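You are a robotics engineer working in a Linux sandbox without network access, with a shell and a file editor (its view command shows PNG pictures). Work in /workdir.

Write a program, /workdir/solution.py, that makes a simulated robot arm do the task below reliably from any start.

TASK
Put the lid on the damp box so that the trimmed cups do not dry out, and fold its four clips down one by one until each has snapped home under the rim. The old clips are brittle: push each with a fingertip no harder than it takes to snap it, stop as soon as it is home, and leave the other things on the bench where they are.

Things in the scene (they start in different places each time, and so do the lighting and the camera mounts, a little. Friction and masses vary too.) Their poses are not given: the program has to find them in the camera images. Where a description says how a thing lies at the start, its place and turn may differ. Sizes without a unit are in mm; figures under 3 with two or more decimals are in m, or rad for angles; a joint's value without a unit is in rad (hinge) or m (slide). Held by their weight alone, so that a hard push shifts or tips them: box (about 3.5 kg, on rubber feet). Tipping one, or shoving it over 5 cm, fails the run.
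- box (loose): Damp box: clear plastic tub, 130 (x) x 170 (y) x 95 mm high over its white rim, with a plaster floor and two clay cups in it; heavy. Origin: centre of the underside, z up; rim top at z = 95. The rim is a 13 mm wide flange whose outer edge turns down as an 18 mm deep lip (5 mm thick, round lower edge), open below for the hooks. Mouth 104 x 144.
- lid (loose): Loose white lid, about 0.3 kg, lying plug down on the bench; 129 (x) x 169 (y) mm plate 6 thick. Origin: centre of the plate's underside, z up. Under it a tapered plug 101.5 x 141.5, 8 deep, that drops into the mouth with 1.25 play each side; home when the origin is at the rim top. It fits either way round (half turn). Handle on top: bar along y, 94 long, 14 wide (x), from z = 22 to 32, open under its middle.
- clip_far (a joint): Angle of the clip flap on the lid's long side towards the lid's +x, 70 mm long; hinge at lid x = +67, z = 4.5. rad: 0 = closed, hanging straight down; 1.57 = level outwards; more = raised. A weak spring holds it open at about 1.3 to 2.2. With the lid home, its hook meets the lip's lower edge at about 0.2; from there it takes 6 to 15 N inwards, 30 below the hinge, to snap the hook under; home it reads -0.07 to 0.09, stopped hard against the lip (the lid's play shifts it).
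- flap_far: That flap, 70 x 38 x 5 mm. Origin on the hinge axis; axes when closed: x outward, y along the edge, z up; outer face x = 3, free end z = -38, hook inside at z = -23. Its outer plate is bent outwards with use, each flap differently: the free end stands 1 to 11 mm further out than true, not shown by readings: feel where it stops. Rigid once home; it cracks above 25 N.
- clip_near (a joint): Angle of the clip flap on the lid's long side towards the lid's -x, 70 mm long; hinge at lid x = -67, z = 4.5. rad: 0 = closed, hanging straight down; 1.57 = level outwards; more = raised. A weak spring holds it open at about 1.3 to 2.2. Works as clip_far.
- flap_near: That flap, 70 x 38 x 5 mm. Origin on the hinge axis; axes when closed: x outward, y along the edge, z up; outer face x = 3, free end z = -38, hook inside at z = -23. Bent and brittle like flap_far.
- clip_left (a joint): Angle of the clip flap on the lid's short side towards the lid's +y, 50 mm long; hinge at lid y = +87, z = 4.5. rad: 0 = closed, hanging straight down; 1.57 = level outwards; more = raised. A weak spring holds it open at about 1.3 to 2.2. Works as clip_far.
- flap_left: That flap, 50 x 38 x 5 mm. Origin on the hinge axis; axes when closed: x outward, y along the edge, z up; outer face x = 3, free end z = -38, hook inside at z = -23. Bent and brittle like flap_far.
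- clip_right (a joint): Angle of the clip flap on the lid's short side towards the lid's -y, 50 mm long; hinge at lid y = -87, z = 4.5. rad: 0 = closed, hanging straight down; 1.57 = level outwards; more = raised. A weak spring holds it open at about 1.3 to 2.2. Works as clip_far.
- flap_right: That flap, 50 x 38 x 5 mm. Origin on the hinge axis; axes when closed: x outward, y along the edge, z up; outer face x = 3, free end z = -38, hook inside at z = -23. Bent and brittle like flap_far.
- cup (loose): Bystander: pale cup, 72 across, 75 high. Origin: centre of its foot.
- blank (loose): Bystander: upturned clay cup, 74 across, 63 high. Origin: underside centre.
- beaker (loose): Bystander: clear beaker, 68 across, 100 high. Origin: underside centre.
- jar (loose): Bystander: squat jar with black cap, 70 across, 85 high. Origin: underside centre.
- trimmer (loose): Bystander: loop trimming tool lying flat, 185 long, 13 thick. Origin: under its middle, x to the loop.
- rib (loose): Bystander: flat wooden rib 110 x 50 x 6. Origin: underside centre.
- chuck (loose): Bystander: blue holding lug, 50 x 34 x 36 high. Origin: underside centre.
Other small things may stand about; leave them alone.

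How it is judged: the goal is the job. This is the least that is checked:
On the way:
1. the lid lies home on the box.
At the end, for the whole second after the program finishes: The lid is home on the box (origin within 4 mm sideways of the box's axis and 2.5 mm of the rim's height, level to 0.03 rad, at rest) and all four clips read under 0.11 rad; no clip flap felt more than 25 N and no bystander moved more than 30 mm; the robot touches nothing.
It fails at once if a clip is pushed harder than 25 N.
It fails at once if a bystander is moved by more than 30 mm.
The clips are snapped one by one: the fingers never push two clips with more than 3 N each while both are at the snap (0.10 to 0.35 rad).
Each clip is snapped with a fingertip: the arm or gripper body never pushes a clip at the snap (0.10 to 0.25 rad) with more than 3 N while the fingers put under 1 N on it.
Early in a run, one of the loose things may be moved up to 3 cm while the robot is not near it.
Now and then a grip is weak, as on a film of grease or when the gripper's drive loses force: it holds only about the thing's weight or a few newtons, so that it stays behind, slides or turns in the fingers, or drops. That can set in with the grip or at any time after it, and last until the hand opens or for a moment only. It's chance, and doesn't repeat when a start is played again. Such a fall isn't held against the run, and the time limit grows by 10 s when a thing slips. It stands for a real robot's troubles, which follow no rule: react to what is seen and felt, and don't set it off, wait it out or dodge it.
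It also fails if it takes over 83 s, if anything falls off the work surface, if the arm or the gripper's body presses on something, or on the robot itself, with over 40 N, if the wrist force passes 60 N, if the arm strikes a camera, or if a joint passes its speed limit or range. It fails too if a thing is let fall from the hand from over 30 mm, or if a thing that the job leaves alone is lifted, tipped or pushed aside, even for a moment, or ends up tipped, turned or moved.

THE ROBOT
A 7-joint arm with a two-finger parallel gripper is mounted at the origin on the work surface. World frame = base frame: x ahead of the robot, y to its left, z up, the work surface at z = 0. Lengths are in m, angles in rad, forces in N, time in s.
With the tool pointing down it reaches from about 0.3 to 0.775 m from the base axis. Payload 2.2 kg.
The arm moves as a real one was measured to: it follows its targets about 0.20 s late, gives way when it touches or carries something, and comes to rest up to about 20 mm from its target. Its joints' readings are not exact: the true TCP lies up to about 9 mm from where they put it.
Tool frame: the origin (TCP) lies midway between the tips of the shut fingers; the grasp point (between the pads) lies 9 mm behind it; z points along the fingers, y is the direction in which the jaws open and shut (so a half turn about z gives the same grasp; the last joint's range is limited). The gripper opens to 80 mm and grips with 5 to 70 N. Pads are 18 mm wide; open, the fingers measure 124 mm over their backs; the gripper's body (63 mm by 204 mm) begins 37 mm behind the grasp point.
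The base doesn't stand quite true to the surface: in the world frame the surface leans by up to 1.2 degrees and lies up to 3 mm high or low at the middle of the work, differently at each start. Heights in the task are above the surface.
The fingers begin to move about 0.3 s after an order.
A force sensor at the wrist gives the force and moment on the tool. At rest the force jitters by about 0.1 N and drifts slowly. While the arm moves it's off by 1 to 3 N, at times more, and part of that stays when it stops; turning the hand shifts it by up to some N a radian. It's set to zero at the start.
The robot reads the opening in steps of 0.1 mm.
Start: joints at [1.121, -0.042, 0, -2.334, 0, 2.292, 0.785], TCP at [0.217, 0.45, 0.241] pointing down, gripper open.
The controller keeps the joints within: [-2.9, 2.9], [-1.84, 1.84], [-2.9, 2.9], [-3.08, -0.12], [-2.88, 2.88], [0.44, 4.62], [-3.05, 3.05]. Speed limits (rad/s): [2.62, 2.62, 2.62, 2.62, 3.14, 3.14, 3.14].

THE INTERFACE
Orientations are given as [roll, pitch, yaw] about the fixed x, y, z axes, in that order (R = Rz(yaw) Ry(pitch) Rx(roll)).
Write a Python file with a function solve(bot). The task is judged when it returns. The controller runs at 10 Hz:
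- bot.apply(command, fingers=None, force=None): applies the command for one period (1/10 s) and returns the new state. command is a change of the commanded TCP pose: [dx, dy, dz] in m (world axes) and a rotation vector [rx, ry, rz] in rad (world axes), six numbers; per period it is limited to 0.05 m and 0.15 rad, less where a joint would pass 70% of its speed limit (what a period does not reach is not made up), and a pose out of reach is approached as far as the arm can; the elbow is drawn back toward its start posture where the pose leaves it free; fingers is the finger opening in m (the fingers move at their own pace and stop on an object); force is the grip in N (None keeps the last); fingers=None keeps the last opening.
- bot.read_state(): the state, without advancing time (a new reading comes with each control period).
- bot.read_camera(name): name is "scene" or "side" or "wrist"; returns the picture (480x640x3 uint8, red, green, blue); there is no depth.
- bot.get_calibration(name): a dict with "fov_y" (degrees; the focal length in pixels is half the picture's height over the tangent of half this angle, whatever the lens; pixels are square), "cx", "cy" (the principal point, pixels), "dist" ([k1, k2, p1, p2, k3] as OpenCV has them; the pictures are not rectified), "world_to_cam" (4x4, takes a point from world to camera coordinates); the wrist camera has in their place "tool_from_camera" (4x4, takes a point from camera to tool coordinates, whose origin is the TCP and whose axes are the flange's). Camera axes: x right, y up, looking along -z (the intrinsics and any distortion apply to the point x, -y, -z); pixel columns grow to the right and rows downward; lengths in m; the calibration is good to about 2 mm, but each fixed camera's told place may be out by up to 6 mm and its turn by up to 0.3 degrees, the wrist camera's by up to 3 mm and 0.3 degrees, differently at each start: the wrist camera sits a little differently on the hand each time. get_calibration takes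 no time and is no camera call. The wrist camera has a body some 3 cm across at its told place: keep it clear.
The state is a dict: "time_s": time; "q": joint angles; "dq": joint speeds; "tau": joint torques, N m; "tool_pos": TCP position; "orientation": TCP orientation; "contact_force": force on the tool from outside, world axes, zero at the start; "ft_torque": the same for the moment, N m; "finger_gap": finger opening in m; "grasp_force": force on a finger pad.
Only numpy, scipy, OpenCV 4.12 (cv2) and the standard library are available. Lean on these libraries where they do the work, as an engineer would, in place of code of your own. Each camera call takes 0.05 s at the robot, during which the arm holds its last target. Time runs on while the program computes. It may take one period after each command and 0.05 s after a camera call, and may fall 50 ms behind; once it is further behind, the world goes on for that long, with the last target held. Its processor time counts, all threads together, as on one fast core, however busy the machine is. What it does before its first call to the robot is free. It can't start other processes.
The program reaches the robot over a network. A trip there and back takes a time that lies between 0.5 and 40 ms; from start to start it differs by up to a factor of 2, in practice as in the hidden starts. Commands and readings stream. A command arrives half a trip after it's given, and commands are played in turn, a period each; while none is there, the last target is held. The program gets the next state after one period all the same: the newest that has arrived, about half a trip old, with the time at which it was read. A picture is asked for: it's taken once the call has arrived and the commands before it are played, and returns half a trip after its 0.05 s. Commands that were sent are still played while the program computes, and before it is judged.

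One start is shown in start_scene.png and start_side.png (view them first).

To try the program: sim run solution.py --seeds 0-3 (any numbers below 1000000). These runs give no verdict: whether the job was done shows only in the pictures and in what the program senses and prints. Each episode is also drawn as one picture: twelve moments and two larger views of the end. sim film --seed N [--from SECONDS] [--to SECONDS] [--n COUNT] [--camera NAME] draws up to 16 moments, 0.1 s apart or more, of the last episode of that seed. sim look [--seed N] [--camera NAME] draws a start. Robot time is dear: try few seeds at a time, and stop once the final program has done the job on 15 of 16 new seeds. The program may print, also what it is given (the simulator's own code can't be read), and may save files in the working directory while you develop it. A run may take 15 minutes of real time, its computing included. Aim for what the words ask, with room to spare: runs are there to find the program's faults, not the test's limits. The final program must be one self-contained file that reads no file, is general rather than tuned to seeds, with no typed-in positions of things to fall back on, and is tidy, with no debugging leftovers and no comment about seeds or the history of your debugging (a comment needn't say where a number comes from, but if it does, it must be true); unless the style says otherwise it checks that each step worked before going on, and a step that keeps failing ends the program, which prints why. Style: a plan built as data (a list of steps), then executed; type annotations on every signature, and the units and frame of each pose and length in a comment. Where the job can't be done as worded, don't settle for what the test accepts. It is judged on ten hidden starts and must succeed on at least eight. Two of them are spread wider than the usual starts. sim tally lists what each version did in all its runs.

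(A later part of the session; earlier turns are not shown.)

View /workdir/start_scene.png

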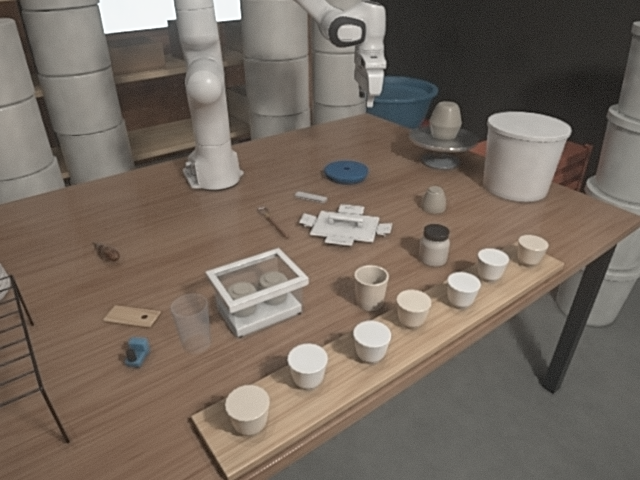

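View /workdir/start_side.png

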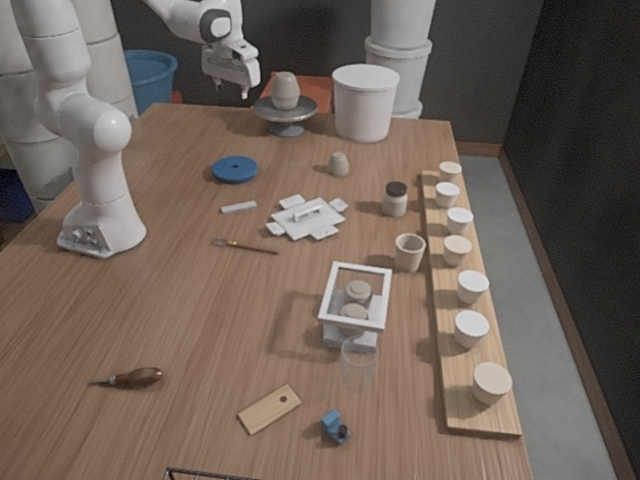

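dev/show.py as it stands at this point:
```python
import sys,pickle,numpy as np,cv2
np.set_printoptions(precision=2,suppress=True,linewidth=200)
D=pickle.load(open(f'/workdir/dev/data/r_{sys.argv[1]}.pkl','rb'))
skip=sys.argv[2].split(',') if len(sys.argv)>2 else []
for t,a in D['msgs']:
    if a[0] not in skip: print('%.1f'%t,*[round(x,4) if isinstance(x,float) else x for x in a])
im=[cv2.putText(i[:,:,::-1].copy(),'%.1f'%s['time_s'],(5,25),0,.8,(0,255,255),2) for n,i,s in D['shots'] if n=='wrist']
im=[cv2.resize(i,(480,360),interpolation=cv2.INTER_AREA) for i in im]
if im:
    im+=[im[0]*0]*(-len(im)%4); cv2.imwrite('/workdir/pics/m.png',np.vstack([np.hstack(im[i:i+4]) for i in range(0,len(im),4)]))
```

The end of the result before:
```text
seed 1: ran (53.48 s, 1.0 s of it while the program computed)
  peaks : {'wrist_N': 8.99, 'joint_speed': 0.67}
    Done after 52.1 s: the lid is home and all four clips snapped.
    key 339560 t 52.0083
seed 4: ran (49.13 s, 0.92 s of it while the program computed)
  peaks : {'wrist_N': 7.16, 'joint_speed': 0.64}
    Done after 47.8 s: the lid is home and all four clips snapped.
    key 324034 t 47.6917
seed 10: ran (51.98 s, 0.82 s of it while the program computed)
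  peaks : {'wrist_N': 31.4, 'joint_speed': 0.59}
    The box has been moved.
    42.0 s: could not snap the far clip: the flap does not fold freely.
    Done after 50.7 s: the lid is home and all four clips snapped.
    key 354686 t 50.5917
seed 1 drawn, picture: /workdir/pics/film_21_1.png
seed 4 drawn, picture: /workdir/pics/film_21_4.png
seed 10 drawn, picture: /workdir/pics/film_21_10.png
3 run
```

```bash
cd /workdir; python3 dev/show.py 339560 fold,near,seat | cut -c1-170; python3 dev/show.py 324034 fold,near,seat,push| cut -c1-170
```

```bash
cd /workdir; python3 dev/show.py 354686 | awk '($2!="fold" && $2!="near" && $2!="push") || $1>39'| cut -c1-170
```

View /workdir/pics/film_21_10.png

```text
0.0 pads [-1.19 -2.22 -0.26] [1.  1.  1.  1.  1.  0.4]
0.0 survey [ 470. -290.   95.    0.    0.   15.] 0.7428 [625.  120.    8.    0.    0.  -82.5] 0.8651
3.8 look box 0.7823 [1. 1. 1. 1.] [ 465.9 -288.7  100.4   -0.6    1.5   16.1]
3.8 sight scene 0.776 [0.72 1.   0.71 1.  ] [ 469.8 -282.9   95.    -0.     0.    15.1]
3.8 sight side 0.6992 [0.99 1.   0.56 0.93] [ 467.9 -283.6   95.    -0.     0.    15.3]
7.2 look lid 0.8769 [0.6  1.   1.   0.94] [615.6 103.6  10.7  -0.6  -0.6 -83.1]
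9.1 settle 6 [ 0.35 -0.45 -0.1  -0.29 -0.17 -9.33]
9.9 grasp 0.0135 59.9892 [-1.23  0.14  1.86]
11.6 in hand [  -1.6    0.    18.2 -179.8   -0.    90.1] [-0.44  0.95 -0.62  1.3  -1.97  5.18] [0.57 0.24 0.97 0.  ] [-1.   -0.34 -3.22] 0.0135 59.9881
11.6 sight scene 0.784 [0.71 1.   0.75 1.  ] [ 469.7 -282.9   95.    -0.     0.    15.1]
11.6 sight side 0.7034 [0.99 1.   0.56 0.91] [ 467.9 -283.5   95.     0.     0.    15.2]
11.6 follow [-0.08  0.04  0.    0.   -0.   -0.23] [-0.    0.08  0.    0.    0.   -0.96]
14.3 in hand [  -0.5   -2.1   26.9 -179.6    1.4   90. ] [ -2.75   0.58  -8.61  10.15 -22.46   0.99] [0.57 0.43 0.53 0.  ] [ 0.5   0.92 -3.52] 0.0135 59.989
16.2 settle 12 [ 0.78 -1.3   2.34 -6.14 -1.84 -7.81]
17.9 rub [-0.73  1.35 -7.6   4.85  5.4   3.96] [-2.15  1.86  3.  ] [0.25 0.33 0.  ]
18.0 rub [-0.73  1.31 -7.61  4.81  5.36  3.91] [-2.19  1.51  3.  ] [0.27 0.34 0.  ]
18.1 rub [-0.63  1.41 -7.6   4.63  5.26  3.72] [-2.57  0.97  3.05] [ 0.12  0.41 -0.02]
18.2 rub [-0.53  1.53 -7.6   3.7   5.58  2.35] [-3.5  -0.2   3.77] [-0.06  0.61 -0.01]
18.3 rub [-0.55  1.57 -7.64  2.27  6.22  1.47] [-3.62 -1.17  4.59] [-0.23  0.67  0.02]
18.4 rub [-0.69  1.55 -7.98  0.38  4.89  1.16] [-3.05 -2.23  5.48] [-0.39  0.45  0.03]
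18.5 rub [-0.71  1.41 -8.17 -1.99  0.27  1.1 ] [-0.3  -1.11  4.38] [-0.14 -0.12  0.03]
18.6 rub [-0.81  1.2  -8.52 -3.67 -3.19  0.79] [1.38 1.14 3.77] [ 0.36 -0.47  0.03]
18.7 rub [-0.85  1.02 -8.6  -3.98 -4.15  0.43] [1.66 1.87 3.71] [ 0.62 -0.51  0.05]
18.8 rub [-1.43 -0.1  -8.56 -4.18 -4.52 -1.87] [1.17 2.34 3.63] [ 0.61 -0.48  0.06]
18.9 rub [-1.55 -0.38 -8.56 -3.66 -4.93 -2.72] [-0.12  4.3   4.44] [ 1.08 -0.15  0.1 ]
19.0 rub [-1.4  -0.39 -8.46 -3.57 -5.31 -2.68] [-1.95  4.13  3.43] [1.11 0.22 0.09]
19.1 rub [-1.2  -0.33 -8.36 -3.6  -5.57 -2.5 ] [-4.16  4.13  3.89] [1.06 0.77 0.06]
19.2 rub [-0.8  -0.08 -8.16 -3.44 -5.66 -1.84] [-4.79  2.65  3.63] [ 0.76  0.97 -0.01]
19.3 rub [ 0.16  0.21 -7.92 -3.5  -6.26 -0.45] [-6.64  0.75  4.42] [0.3  1.49 0.01]
19.4 rub [ 0.13  0.3  -7.95 -3.23 -5.69 -0.29] [-5.96 -0.42  4.08] [0.03 1.28 0.01]
19.5 rub [ 0.12  0.31 -7.97 -3.7  -5.37  0.08] [-5.92 -1.27  4.26] [-0.11  1.31  0.01]
19.6 rub [-0.06  0.29 -8.06 -4.31 -4.74 -0.07] [-3.94 -2.35  4.21] [-0.34  0.81  0.02]
19.7 rub [-0.19  0.36 -8.17 -4.34 -4.4  -0.01] [-1.92 -3.6   3.83] [-0.59  0.34  0.04]
19.8 rub [-0.46  0.41 -8.37 -4.1  -4.03 -0.19] [-0.2  -2.51  3.44] [-0.34 -0.06  0.01]
19.9 rub [-0.62  0.29 -8.55 -4.5  -4.87 -0.46] [ 1.09 -0.46  3.59] [ 0.12 -0.39  0.  ]
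20.0 rub [-0.65  0.2  -8.58 -4.65 -5.23 -0.67] [1.41 0.94 3.42] [ 0.41 -0.47  0.  ]
20.1 rub [-0.65  0.16 -8.57 -4.71 -5.28 -0.69] [1.37 1.08 3.26] [ 0.46 -0.47  0.  ]
20.2 rub [-0.54  0.18 -8.51 -4.74 -5.45 -0.61] [0.1  1.41 3.41] [ 0.45 -0.15 -0.  ]
22.0 lid on rim [ 1.27 -2.41 -0.48  1.9   0.82 -4.14] [1. 1. 1. 1.]
22.0 clip left
25.1 settle 5 [ 1.3  -1.27 -2.3  -2.59 -2.82 -7.28]
26.7 push [ 14.63   0.49 -26.65] [1.28 1.19 2.07] F 2.7 T 2.1 s 15.56 False
26.8 push [ 14.38   0.54 -26.68] [1.56 0.76 2.17] F 2.8 T 2.4 s 15.32 False
26.9 push [ 14.11   0.57 -26.81] [1.96 0.87 2.49] F 3.3 T 2.9 s 15.02 False
27.0 push [ 13.76   0.54 -27.03] [2.59 1.02 2.81] F 4.0 T 3.6 s 14.60 False
27.1 push [ 13.31   0.53 -27.24] [2.56 1.26 3.25] F 4.3 T 3.7 s 14.09 False
27.2 push [ 12.76   0.52 -27.44] [2.71 1.25 3.25] F 4.4 T 3.8 s 13.49 False
27.3 push [ 12.04   0.55 -27.73] [2.67 1.27 3.3 ] F 4.4 T 3.8 s 12.70 False
27.4 push [ 10.95   0.53 -28.18] [2.39 0.82 2.47] F 3.5 T 3.1 s 11.49 False
27.5 push [  9.32   0.5  -29.21] [4.33 1.01 5.44] F 7.0 T 5.8 s 9.58 False
27.6 push [  9.51   0.16 -29.94] [3.38 0.8  3.1 ] F 4.7 T 4.2 s 9.54 True
28.6 clip right
31.4 settle 5 [-3.59  0.86 -1.65 -3.39  5.57 -2.87]
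33.8 push [  9.04   2.99 -32.71] [ 2.38  1.18 -1.  ] F 2.8 T 2.0 s 8.36 False
33.9 push [  8.62   2.99 -32.79] [ 3.3   1.15 -1.02] F 3.6 T 2.9 s 7.97 False
34.0 push [  8.3    3.01 -32.86] [ 4.1   1.42 -1.53] F 4.6 T 3.6 s 7.67 False
34.1 push [  8.07   3.01 -32.87] [ 4.29  1.45 -1.97] F 4.9 T 3.7 s 7.47 False
34.2 push [  7.76   3.04 -32.94] [ 5.    1.57 -1.9 ] F 5.6 T 4.4 s 7.17 False
34.3 push [  7.52   2.99 -32.89] [ 5.47  1.49 -2.07] F 6.0 T 4.9 s 6.97 False
34.4 push [  7.13   2.89 -32.81] [ 5.27  1.23 -2.16] F 5.8 T 4.7 s 6.63 False
34.5 push [  6.71   2.82 -32.74] [ 5.95  1.78 -2.47] F 6.7 T 5.3 s 6.27 False
34.6 push [  6.14   2.73 -32.74] [ 6.74  1.55 -2.5 ] F 7.4 T 6.2 s 5.74 False
34.7 push [  5.46   2.6  -32.66] [ 7.06  1.41 -3.06] F 7.8 T 6.5 s 5.13 False
34.8 push [  4.38   2.53 -32.76] [ 6.13  1.88 -3.16] F 7.1 T 5.7 s 4.12 False
34.9 push [  1.74   2.47 -33.13] [ 1.5   0.33 -0.38] F 1.6 T 1.5 s 1.63 False
35.0 push [  0.87   2.33 -32.96] [ 7.34  1.99 -3.8 ] F 8.5 T 7.2 s 0.82 True
35.1 push [  0.85   2.37 -32.95] [ 7.42  1.95 -3.88] F 8.6 T 7.3 s 0.80 True
36.1 clip near
39.4 settle 5 [ 1.07 -2.61 -1.88 -2.02  0.79 -7.5 ]
41.1 push [ 13.35  -1.48 -27.34] [ 1.31 -0.54  1.45] F 2.0 T 1.8 s 14.08 False
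41.2 push [ 13.14  -1.48 -27.4 ] [ 1.64 -0.4   1.6 ] F 2.3 T 2.2 s 13.86 False
41.3 push [ 12.87  -1.48 -27.56] [ 1.65 -0.58  1.93] F 2.6 T 2.3 s 13.54 False
41.4 push [ 12.5   -1.47 -27.84] [ 2.33 -0.76  2.38] F 3.4 T 3.1 s 13.09 False
41.5 push [ 12.04  -1.47 -28.11] [ 2.6  -0.95  2.58] F 3.8 T 3.4 s 12.54 False
41.6 push [ 11.51  -1.48 -28.42] [ 2.88 -0.98  2.76] F 4.1 T 3.7 s 11.93 False
41.7 push [ 10.84  -1.48 -28.79] [ 2.83 -1.05  2.6 ] F 4.0 T 3.6 s 11.16 False
41.8 push [  9.81  -1.5  -29.3 ] [ 2.48 -0.72  2.28] F 3.4 T 3.1 s 10.01 False
41.9 push [  8.07  -1.52 -30.08] [ 4.47 -0.79  4.08] F 6.1 T 5.4 s 8.12 False
42.0 push [  7.98  -1.33 -30.26] [ 4.21 -2.07  4.91] F 6.8 T 5.3 s 7.99 True
43.0 clip far
45.6 settle 4 [ -1.37   0.91  -1.14   1.11  -3.31 -14.95]
47.7 push [ 14.26  -2.82 -29.38] [2.   0.14 1.66] F 2.6 T 2.5 s 14.01 False
47.8 push [ 13.97  -2.76 -29.44] [2.65 0.28 1.79] F 3.2 T 3.2 s 13.74 False
47.9 push [ 13.69  -2.77 -29.5 ] [3.04 0.32 1.53] F 3.4 T 3.4 s 13.47 False
48.0 push [ 13.48  -2.73 -29.53] [3.92 0.15 1.66] F 4.3 T 4.3 s 13.27 False
48.1 push [ 13.2   -2.74 -29.62] [4.2  0.13 1.49] F 4.5 T 4.4 s 13.00 False
48.2 push [ 12.98  -2.69 -29.69] [4.91 0.13 1.5 ] F 5.1 T 5.1 s 12.78 False
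48.3 push [ 12.64  -2.69 -29.81] [4.82 0.28 1.43] F 5.0 T 5.0 s 12.43 False
48.4 push [ 12.32  -2.65 -29.92] [ 5.66 -0.02  1.67] F 5.9 T 5.9 s 12.11 False
48.5 push [ 11.88  -2.64 -30.05] [5.86 0.09 1.38] F 6.0 T 6.0 s 11.67 False
48.6 push [ 11.33  -2.64 -30.25] [ 5.39 -0.08  1.2 ] F 5.5 T 5.5 s 11.11 False
48.7 push [ 10.47  -2.63 -30.54] [ 5.75 -0.05  1.18] F 5.9 T 5.8 s 10.24 False
48.8 push [  8.63  -2.59 -31.13] [3.45 0.   1.07] F 3.6 T 3.6 s 8.38 False
48.9 push [  6.66  -2.57 -31.7 ] [ 5.96 -0.25  0.54] F 6.0 T 5.9 s 6.42 True
49.0 push [  6.67  -2.52 -31.66] [ 5.92 -0.42  1.06] F 6.0 T 6.0 s 6.44 True
52.0 lid on rim [ 1.23 -2.55 -0.63  0.51  2.01 -3.84] [0.95 1.   0.97 1.  ]
0.0 pads [ 0.61 -0.11  2.37] [1.  1.  1.  1.  0.  0.9]
0.0 survey [575. 275.  95.   0.   0. -15.] 0.6565 [515. -70.   8.   0.   0. -30.] 0.8722
2.3 look box 0.7051 [0.88 1.   1.   0.95] [583.3 265.9 101.9  -0.7  -0.1 -13.9]
2.3 sight scene 0.5553 [1.   0.85 1.   0.41] [564.2 281.2  95.    0.    0.  -15.1]
2.3 sight side 0.693 [0.97 1.   0.98 0.64] [574.  274.9  95.   -0.    0.  -14.8]
5.2 look lid 0.8513 [0.79 1.   1.   1.  ] [515.1 -61.9  14.   -1.    0.1 -29.1]
7.0 settle 6 [ 0.22 -1.4  -0.01 -4.55 -2.11  3.82]
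7.8 grasp 0.0135 59.9835 [-1.03  0.46  2.6 ]
9.4 in hand [ -0.6  -0.2  17.9 179.9   0.5  90.2] [-0.13  1.58 -0.31 -2.08 -3.02  6.46] [0.57 0.43 1.   0.  ] [ 0.2  -0.11 -2.8 ] 0.0135 59.978
9.4 sight scene 0.5846 [1.   0.93 1.   0.44] [564.2 281.2  95.    0.    0.  -15. ]
9.4 sight side 0.4464 [0.97 0.4  1.   0.17] [573.7 274.2  95.   -0.    0.  -14.8]
9.4 follow [-0.04 -0.05 -0.   -0.   -0.    0.61] [-0.28 -0.69  0.    0.   -0.    0.21]
12.0 in hand [ -0.8  -0.1  17.9 179.9   0.3  90.1] [ 0.06 -0.18  0.02  2.28  3.07  0.67] [0.57 0.45 1.   0.  ] [ 0.38 -0.1  -3.01] 0.0135 59.9777
13.3 settle 5 [-0.67 -0.19  1.06 -1.34 -3.47 -4.84]
14.6 rub [-0.04 -0.08  2.27 -5.71  2.75  4.99] [0.09 0.09 5.55] [-0.31  0.07  0.01]
14.7 rub [-0.    0.04  2.01 -6.06  2.24  5.13] [-0.11  0.13  5.79] [-0.36  0.09  0.01]
14.8 rub [-0.03  0.05  1.99 -6.33  2.16  4.92] [-0.08  0.09  5.98] [-0.36  0.09  0.02]
14.9 rub [-0.07  0.15  1.97 -6.79  1.95  5.11] [ 0.31 -1.06  5.24] [-0.57  0.03  0.03]
15.0 rub [-0.14  0.31  1.97 -7.84  1.48  5.43] [ 0.76 -2.74  4.89] [-0.92 -0.07  0.06]
15.1 rub [-0.43  0.89  1.93 -9.01  1.02  5.81] [ 1.17 -2.3   4.11] [-0.69 -0.09  0.11]
15.2 rub [-1.72  3.02  0.46 -7.5   0.72  3.87] [ 3.44 -3.89  2.79] [-0.77 -0.7  -0.03]
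15.3 rub [-1.75  2.84 -0.95 -5.42 -3.32  2.69] [ 4.19 -0.71  1.04] [-0.09 -0.8   0.  ]
15.4 rub [-1.65  2.61 -1.61 -2.76 -6.31  0.69] [2.11 0.55 5.35] [ 0.18 -0.35  0.05]
15.5 rub [-1.56  2.58 -1.58 -0.76 -7.18 -1.47] [1.32 2.16 5.57] [ 0.49 -0.16  0.11]
15.6 rub [-1.43  2.26 -1.61  0.25 -6.82 -3.81] [-0.67  2.54  6.17] [0.51 0.25 0.1 ]
15.7 rub [-0.98  1.29 -1.57  0.81 -6.59 -7.22] [-1.4   2.33  6.34] [0.53 0.37 0.04]
15.8 rub [ -0.5    0.44  -1.5    1.49  -6.45 -10.45] [-1.88  2.86  4.39] [0.57 0.44 0.06]
15.9 rub [ -0.28   0.56  -1.4    1.91  -6.69 -10.81] [-1.59  2.35  1.82] [0.45 0.39 0.01]
16.0 rub [ -0.09   0.62  -1.39   1.43  -5.66 -10.94] [-4.24  0.61  3.2 ] [0.13 0.93 0.02]
16.1 rub [ -0.16   0.69  -1.38   0.1   -3.08 -10.75] [-4.43 -1.91  3.98] [-0.41  0.92  0.03]
16.2 rub [ -0.21   0.94  -1.4   -0.45  -1.91 -10.42] [-3.12 -3.09  3.6 ] [-0.62  0.52  0.05]
16.3 rub [-0.23  2.15 -1.43 -0.21 -2.38 -8.67] [ 0.25 -2.51  2.45] [-0.44 -0.08  0.  ]
16.4 rub [-0.27  2.43 -1.46 -1.25 -2.93 -7.81] [ 0.29 -4.37  3.7 ] [-0.87 -0.08  0.  ]
16.5 rub [-0.31  2.38 -1.51 -1.93 -3.09 -7.64] [ 0.65 -4.1   5.  ] [-0.79 -0.17 -0.  ]
16.6 rub [-0.37  2.28 -1.58 -2.16 -3.05 -7.68] [ 1.97 -2.37  5.35] [-0.41 -0.4  -0.02]
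16.7 rub [-0.31  2.17 -1.57 -1.82 -3.97 -7.83] [ 1.56 -0.31  5.32] [-0.01 -0.28 -0.02]
16.8 rub [-0.24  2.07 -1.56 -1.77 -4.22 -8.02] [0.52 0.53 5.13] [ 0.21 -0.11 -0.02]
16.9 rub [-0.24  2.07 -1.56 -1.51 -4.08 -8.45] [0.53 0.83 5.1 ] [ 0.27 -0.09 -0.  ]
18.8 lid on rim [  0.86  -0.08  -1.15  -6.1   -3.22 -10.36] [1.   0.95 1.   1.  ]
18.8 clip left
21.5 settle 1 [ 0.92  1.56 -0.22 -0.3  -9.78 -1.69]
25.3 clip right
28.1 settle 5 [ 3.7  -0.3  -2.14 -0.44 -3.9   3.05]
31.8 clip near
34.9 settle 3 [-0.99  0.13 -2.78  0.08  1.01 -3.12]
38.6 clip far
41.3 settle 5 [-1.73 -2.01 -1.88 -4.14 -0.48  0.35]
47.7 lid on rim [  1.23  -0.49  -1.4   -8.06  -4.18 -10.41] [1.   0.93 1.   1.  ]
```

```text
0.0 pads [-1.68 -2.08  1.22] [1. 1. 1. 1. 1. 1.]
0.0 survey [665.  35.  95.   0.   0. -15.] 0.7095 [ 570.  -220.     8.     0.     0.   -67.5] 0.8788
2.9 look box 0.6729 [0.74 1.   1.   0.95] [669.6  19.3 100.5  -0.5   0.5 -11.6]
2.9 sight scene 0.6143 [1.   1.   1.   0.52] [667.5  32.6  95.    0.    0.  -12.1]
2.9 sight side 0.7726 [0.89 1.   0.95 0.68] [665.2  38.9  95.    0.    0.  -11.7]
5.8 look lid 0.8389 [0.62 1.   1.   0.84] [ 571.7 -231.8   11.    -1.     0.1  -66.5]
7.7 settle 6 [-1.92 -0.29 -1.69 -0.76  2.54 -3.75]
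8.5 grasp 0.0135 59.9891 [0.21 0.49 3.68]
10.2 in hand [  -2.3    0.1   18.4 -179.9    0.2   90.1] [ 0.59  0.43 -0.43  2.56 -3.08  3.18] [0.57 0.33 1.   0.  ] [-0.05  0.36 -3.19] 0.0135 59.9887
10.2 sight scene 0.6448 [1.   1.   1.   0.45] [653.4  43.   95.    0.    0.  -12. ]
10.2 sight side 0.6076 [0.99 0.48 0.85 0.49] [651.9  49.   95.    0.    0.  -10.6]
10.2 follow [-14.16  10.4    0.     0.     0.     1.21] [-12.99  10.22  -0.01   0.    -0.    20.42]
12.6 in hand [  -2.3    0.2   18.4 -179.9    0.1   90.1] [ 0.09 -0.07 -0.09  0.41  1.35  0.12] [0.57 0.36 1.   0.  ] [ 0.04  0.07 -3.08] 0.0135 59.9884
13.9 settle 5 [-0.85 -0.35  1.02  1.72 -2.48  2.46]
14.0 seat 13.5 [ 0.81  0.33 13.89 -1.76  2.72 -1.46] [-0.12 -0.02 -0.37] [-0.01 -0.03 -0.  ]
14.1 seat 12.0 [ 0.44  0.37 13.46 -1.07  3.8  -1.69] [-0.01 -0.16 -0.09] [-0.02 -0.03 -0.01]
14.2 seat 10.5 [-0.4   0.32 12.23 -0.61  6.37 -2.53] [-0.22 -0.06 -0.32] [-0.01 -0.03 -0.01]
14.3 seat 9.0 [-1.26  0.22 10.2  -0.84  9.79 -2.88] [-0.53  0.58 -0.16] [-0.02 -0.03 -0.01]
14.4 seat 7.5 [-1.5   0.08  8.39 -1.48 11.12 -2.55] [-0.67 -0.01 -0.42] [-0.02 -0.03 -0.01]
14.5 seat 6.0 [-1.22  0.03  7.01 -1.88 10.01 -1.91] [-0.31 -0.17 -0.22] [-0.02 -0.04 -0.02]
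14.6 seat 4.5 [-0.9   0.08  5.91 -1.74  8.74 -1.59] [-0.14 -0.05 -0.73] [-0.02 -0.03 -0.  ]
14.7 seat 3.0 [-0.65  0.19  4.93 -1.17  7.73 -1.76] [-0.24  0.09 -0.4 ] [-0.02 -0.03 -0.01]
14.8 seat 1.5 [-0.46  0.34  3.89 -0.5   7.   -2.03] [-0.22  0.66 -0.51] [-0.02 -0.03 -0.01]
14.9 seat 0.0 [-0.46  0.33  2.38 -0.5   7.07 -2.05] [-0.38  0.12 -0.54] [-0.01 -0.03 -0.01]
15.0 seat -1.5 [-0.53  0.32  0.47 -0.68  7.29 -1.57] [-0.24  0.13 -0.35] [ 0.02 -0.04 -0.  ]
15.1 seat -3.0 [-0.64  0.33 -1.35 -0.96  7.45 -1.09] [-2.88 -0.17  5.73] [-0.03  0.52  0.01]
15.2 rub [-0.58  0.31 -1.35 -0.99  6.57 -1.27] [-1.73  0.25  2.23] [-0.    0.17 -0.01]
15.3 rub [-0.42  0.37 -1.32 -0.79  5.87 -1.35] [-1.33  0.2   1.63] [0.01 0.14 0.  ]
15.4 rub [-0.38  0.36 -1.36 -0.99  5.72 -1.54] [-1.48 -0.07  2.17] [-0.08  0.18  0.  ]
15.5 rub [-0.39  0.44 -1.36 -2.05  5.67 -1.25] [-2.04 -1.73  3.7 ] [-0.35  0.31 -0.  ]
15.6 rub [-0.13  0.98 -1.34 -2.92  4.44 -0.4 ] [-0.6  -1.99  2.19] [-0.32  0.01 -0.02]
15.7 rub [ 0.14  2.89 -1.41 -3.08  2.49  1.96] [-1.65 -5.14  5.58] [-1.1   0.28 -0.01]
15.8 rub [ 0.11  2.73 -1.46 -4.23  1.01  1.8 ] [-0.84 -2.5   6.29] [-0.43  0.16 -0.04]
15.9 rub [ 0.19  2.69 -1.47 -2.89 -3.94  0.35] [ 1.31 -0.74  5.52] [-0.06 -0.19 -0.01]
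16.0 rub [ 0.28  2.65 -1.47 -0.6  -8.08 -0.11] [2.11 1.26 4.86] [ 0.33 -0.29 -0.01]
16.1 rub [ 0.18  2.32 -1.46  1.82 -8.52  0.2 ] [0.42 2.76 4.94] [ 0.57  0.06 -0.04]
16.2 rub [ 0.22  1.46 -1.46  3.53 -8.35  0.64] [0.11 3.04 5.41] [ 0.63  0.24 -0.04]
16.3 rub [ 0.35  0.08 -1.41  4.22 -8.4   0.67] [-0.11  5.12  3.33] [ 1.07  0.19 -0.05]
16.4 rub [ 0.43  0.16 -1.33  5.37 -8.49  0.83] [-1.38  3.51  2.16] [ 0.66  0.47 -0.04]
16.5 rub [ 0.68  0.2  -1.33  5.4  -8.56  0.83] [-2.38  2.09  2.45] [ 0.36  0.68 -0.06]
16.6 rub [ 1.78  0.09 -1.32  5.29 -8.3   0.58] [-4.54  0.58  3.7 ] [ 0.07  1.09 -0.02]
16.7 rub [ 1.68  0.17 -1.32  4.3  -5.21  0.95] [-4.49 -1.85  4.15] [-0.44  1.01 -0.03]
16.8 rub [ 1.65  0.23 -1.34  2.65 -5.07  1.66] [-4.46 -3.66  5.12] [-0.81  1.03 -0.04]
16.9 rub [ 1.63  0.29 -1.4   0.96 -5.08  2.33] [-4.8  -4.88  6.6 ] [-1.    1.13 -0.06]
17.0 rub [ 1.56  0.23 -1.42 -0.31 -5.02  2.71] [-3.04 -4.67  6.59] [-0.97  0.74 -0.07]
17.1 rub [ 1.43  0.58 -1.41 -0.62 -4.88  3.34] [ 0.46 -2.68  4.57] [-0.51 -0.   -0.05]
17.2 rub [ 0.95  1.21 -1.42 -0.65 -4.95  4.39] [ 1.73 -1.13  3.66] [-0.24 -0.27 -0.01]
17.3 rub [ 0.67  1.23 -1.38 -0.55 -6.13  4.44] [1.67 0.5  3.5 ] [ 0.11 -0.26 -0.01]
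17.4 rub [ 0.66  1.17 -1.4   0.11 -6.08  3.36] [1.08 1.19 3.87] [ 0.28 -0.12  0.01]
17.5 rub [ 0.66  1.19 -1.39  0.63 -6.05  2.7 ] [1.13 1.11 3.49] [ 0.25 -0.12  0.02]
19.4 lid on rim [ 0.56 -0.48 -0.64 -7.64 -0.2   0.61] [1.   1.   0.94 1.  ]
19.4 clip left
22.2 settle 2 [ 1.57  0.49 -0.14 -3.68 -8.54 -2.97]
25.8 clip right
28.6 settle 5 [ 2.86 -1.82 -2.23 -2.64 -3.26  2.3 ]
33.3 clip near
36.6 settle 5 [ 2.38 -0.05 -2.55 -0.23 -1.02 -4.77]
40.0 clip far
41.0 fold [-51.15 -11.56  28.48] [ 36.35   5.04 -57.61]
42.0 clip far
42.4 fold [36.59  6.03 46.56] [-0.1   0.46  1.1 ]
42.5 fold [36.99  7.67 51.89] [-0.09  0.28  0.91]
42.6 fold [36.56  8.9  55.57] [0.43 0.2  1.16]
42.7 fold [35.21  8.76 55.09] [-0.25  0.22  1.17]
42.8 fold [33.82  8.04 50.22] [0.03 0.23 0.96]
42.9 fold [32.57  6.49 43.88] [0.08 0.33 1.06]
43.0 fold [32.3   4.63 35.82] [-0.23  0.48  1.39]
43.1 fold [32.16  3.16 25.77] [0.05 0.05 0.52]
43.2 fold [31.99  2.51 15.09] [-0.02  0.59  0.19]
43.3 fold [32.35  2.63  5.31] [0.16 0.67 0.77]
43.4 fold [32.89  2.79 -2.25] [-0.45 -0.09  0.96]
43.5 fold [33.15  2.9  -7.28] [0.01 0.3  0.54]
44.1 settle 5 [-9.72 -1.35 -5.85 -1.91  9.18 -0.22]
44.2 near [ 33.96   3.04 -13.24] [ 0.2  -0.08  0.  ]
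44.3 near [ 33.65   2.87 -14.44] [-0.16 -0.22  0.12]
44.4 near [ 33.15   2.78 -15.47] [ 0.57  0.18 -0.34]
44.5 near [ 32.79   2.84 -16.59] [ 0.41 -0.02  0.01]
44.6 near [ 32.17   2.85 -18.49] [0.38 0.31 0.28]
44.7 near [ 31.54   2.7  -20.9 ] [0.41 0.32 0.27]
44.8 near [ 30.87   2.59 -23.38] [0.72 0.34 0.25]
44.9 near [ 30.01   2.51 -25.39] [ 0.57  0.13 -0.22]
45.0 near [ 29.11   2.59 -26.6 ] [ 1.09  0.25 -0.64]
45.1 near [ 28.51   2.59 -27.41] [ 1.77  0.83 -1.14]
45.2 near [ 27.86   2.6  -28.26] [ 2.36  0.75 -1.39]
45.3 near [ 27.03   2.62 -29.3 ] [ 2.88  0.97 -1.81]
45.4 near [ 26.02   2.64 -30.48] [ 3.22  0.8  -2.56]
45.4 push [ 26.02   2.64 -30.48] [ 3.22  0.8  -2.56] F 4.2 T 0.8 s 21.90 False
45.5 push [ 24.86   2.71 -31.71] [ 3.82  0.98 -2.57] F 4.7 T 1.4 s 20.61 False
45.6 push [ 23.57   2.73 -33.02] [ 3.7   1.31 -3.17] F 5.0 T 1.2 s 19.22 False
45.7 push [ 22.01   2.65 -34.07] [ 2.35  1.08 -2.3 ] F 3.5 T 0.7 s 17.79 False
45.8 push [ 19.83   2.18 -34.  ] [ 1.16  0.79 -1.51] F 2.1 T 0.2 s 16.37 False
45.9 push [ 17.87   1.7  -32.71] [ 0.85  0.18 -1.15] F 1.4 T 0.2 s 15.50 False
46.0 push [ 16.58   1.47 -31.55] [ 0.22 -0.09  0.64] F 0.7 T 0.5 s 15.00 False
46.1 push [ 15.77   1.25 -30.35] [ 1.79  0.15 -0.64] F 1.9 T 1.3 s 14.86 False
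46.2 push [ 15.09   1.14 -29.56] [ 2.71  0.25 -0.42] F 2.7 T 2.2 s 14.63 False
46.3 push [ 14.6    1.07 -29.39] [ 3.73  0.3  -0.77] F 3.8 T 3.0 s 14.29 False
46.4 push [ 14.25   1.07 -29.56] [ 4.47  0.41 -0.7 ] F 4.5 T 3.7 s 13.92 False
46.5 push [ 13.91   1.13 -29.68] [ 4.84  0.7  -1.23] F 5.0 T 3.9 s 13.58 False
46.6 push [ 13.55   1.11 -29.85] [ 5.34  0.48 -1.4 ] F 5.5 T 4.3 s 13.21 False
46.7 push [ 13.09   1.12 -30.07] [ 5.78  0.7  -1.41] F 6.0 T 4.7 s 12.73 False
46.8 push [ 12.55   1.17 -30.3 ] [ 6.51  0.74 -1.49] F 6.7 T 5.4 s 12.17 False
46.9 push [ 11.85   1.17 -30.62] [ 6.01  0.86 -1.59] F 6.3 T 5.0 s 11.45 False
47.0 push [ 10.6    1.21 -31.17] [ 5.7   0.92 -1.77] F 6.0 T 4.8 s 10.16 False
47.1 push [  7.86   1.26 -32.12] [ 5.69  0.28 -0.86] F 5.8 T 5.3 s 7.44 False
47.2 push [  7.69   1.19 -31.88] [ 6.72  1.16 -2.43] F 7.2 T 6.0 s 7.34 True
50.6 lid on rim [ 0.79 -1.07 -0.48 -9.09 -3.08  0.48] [1. 1. 1. 1.]
```

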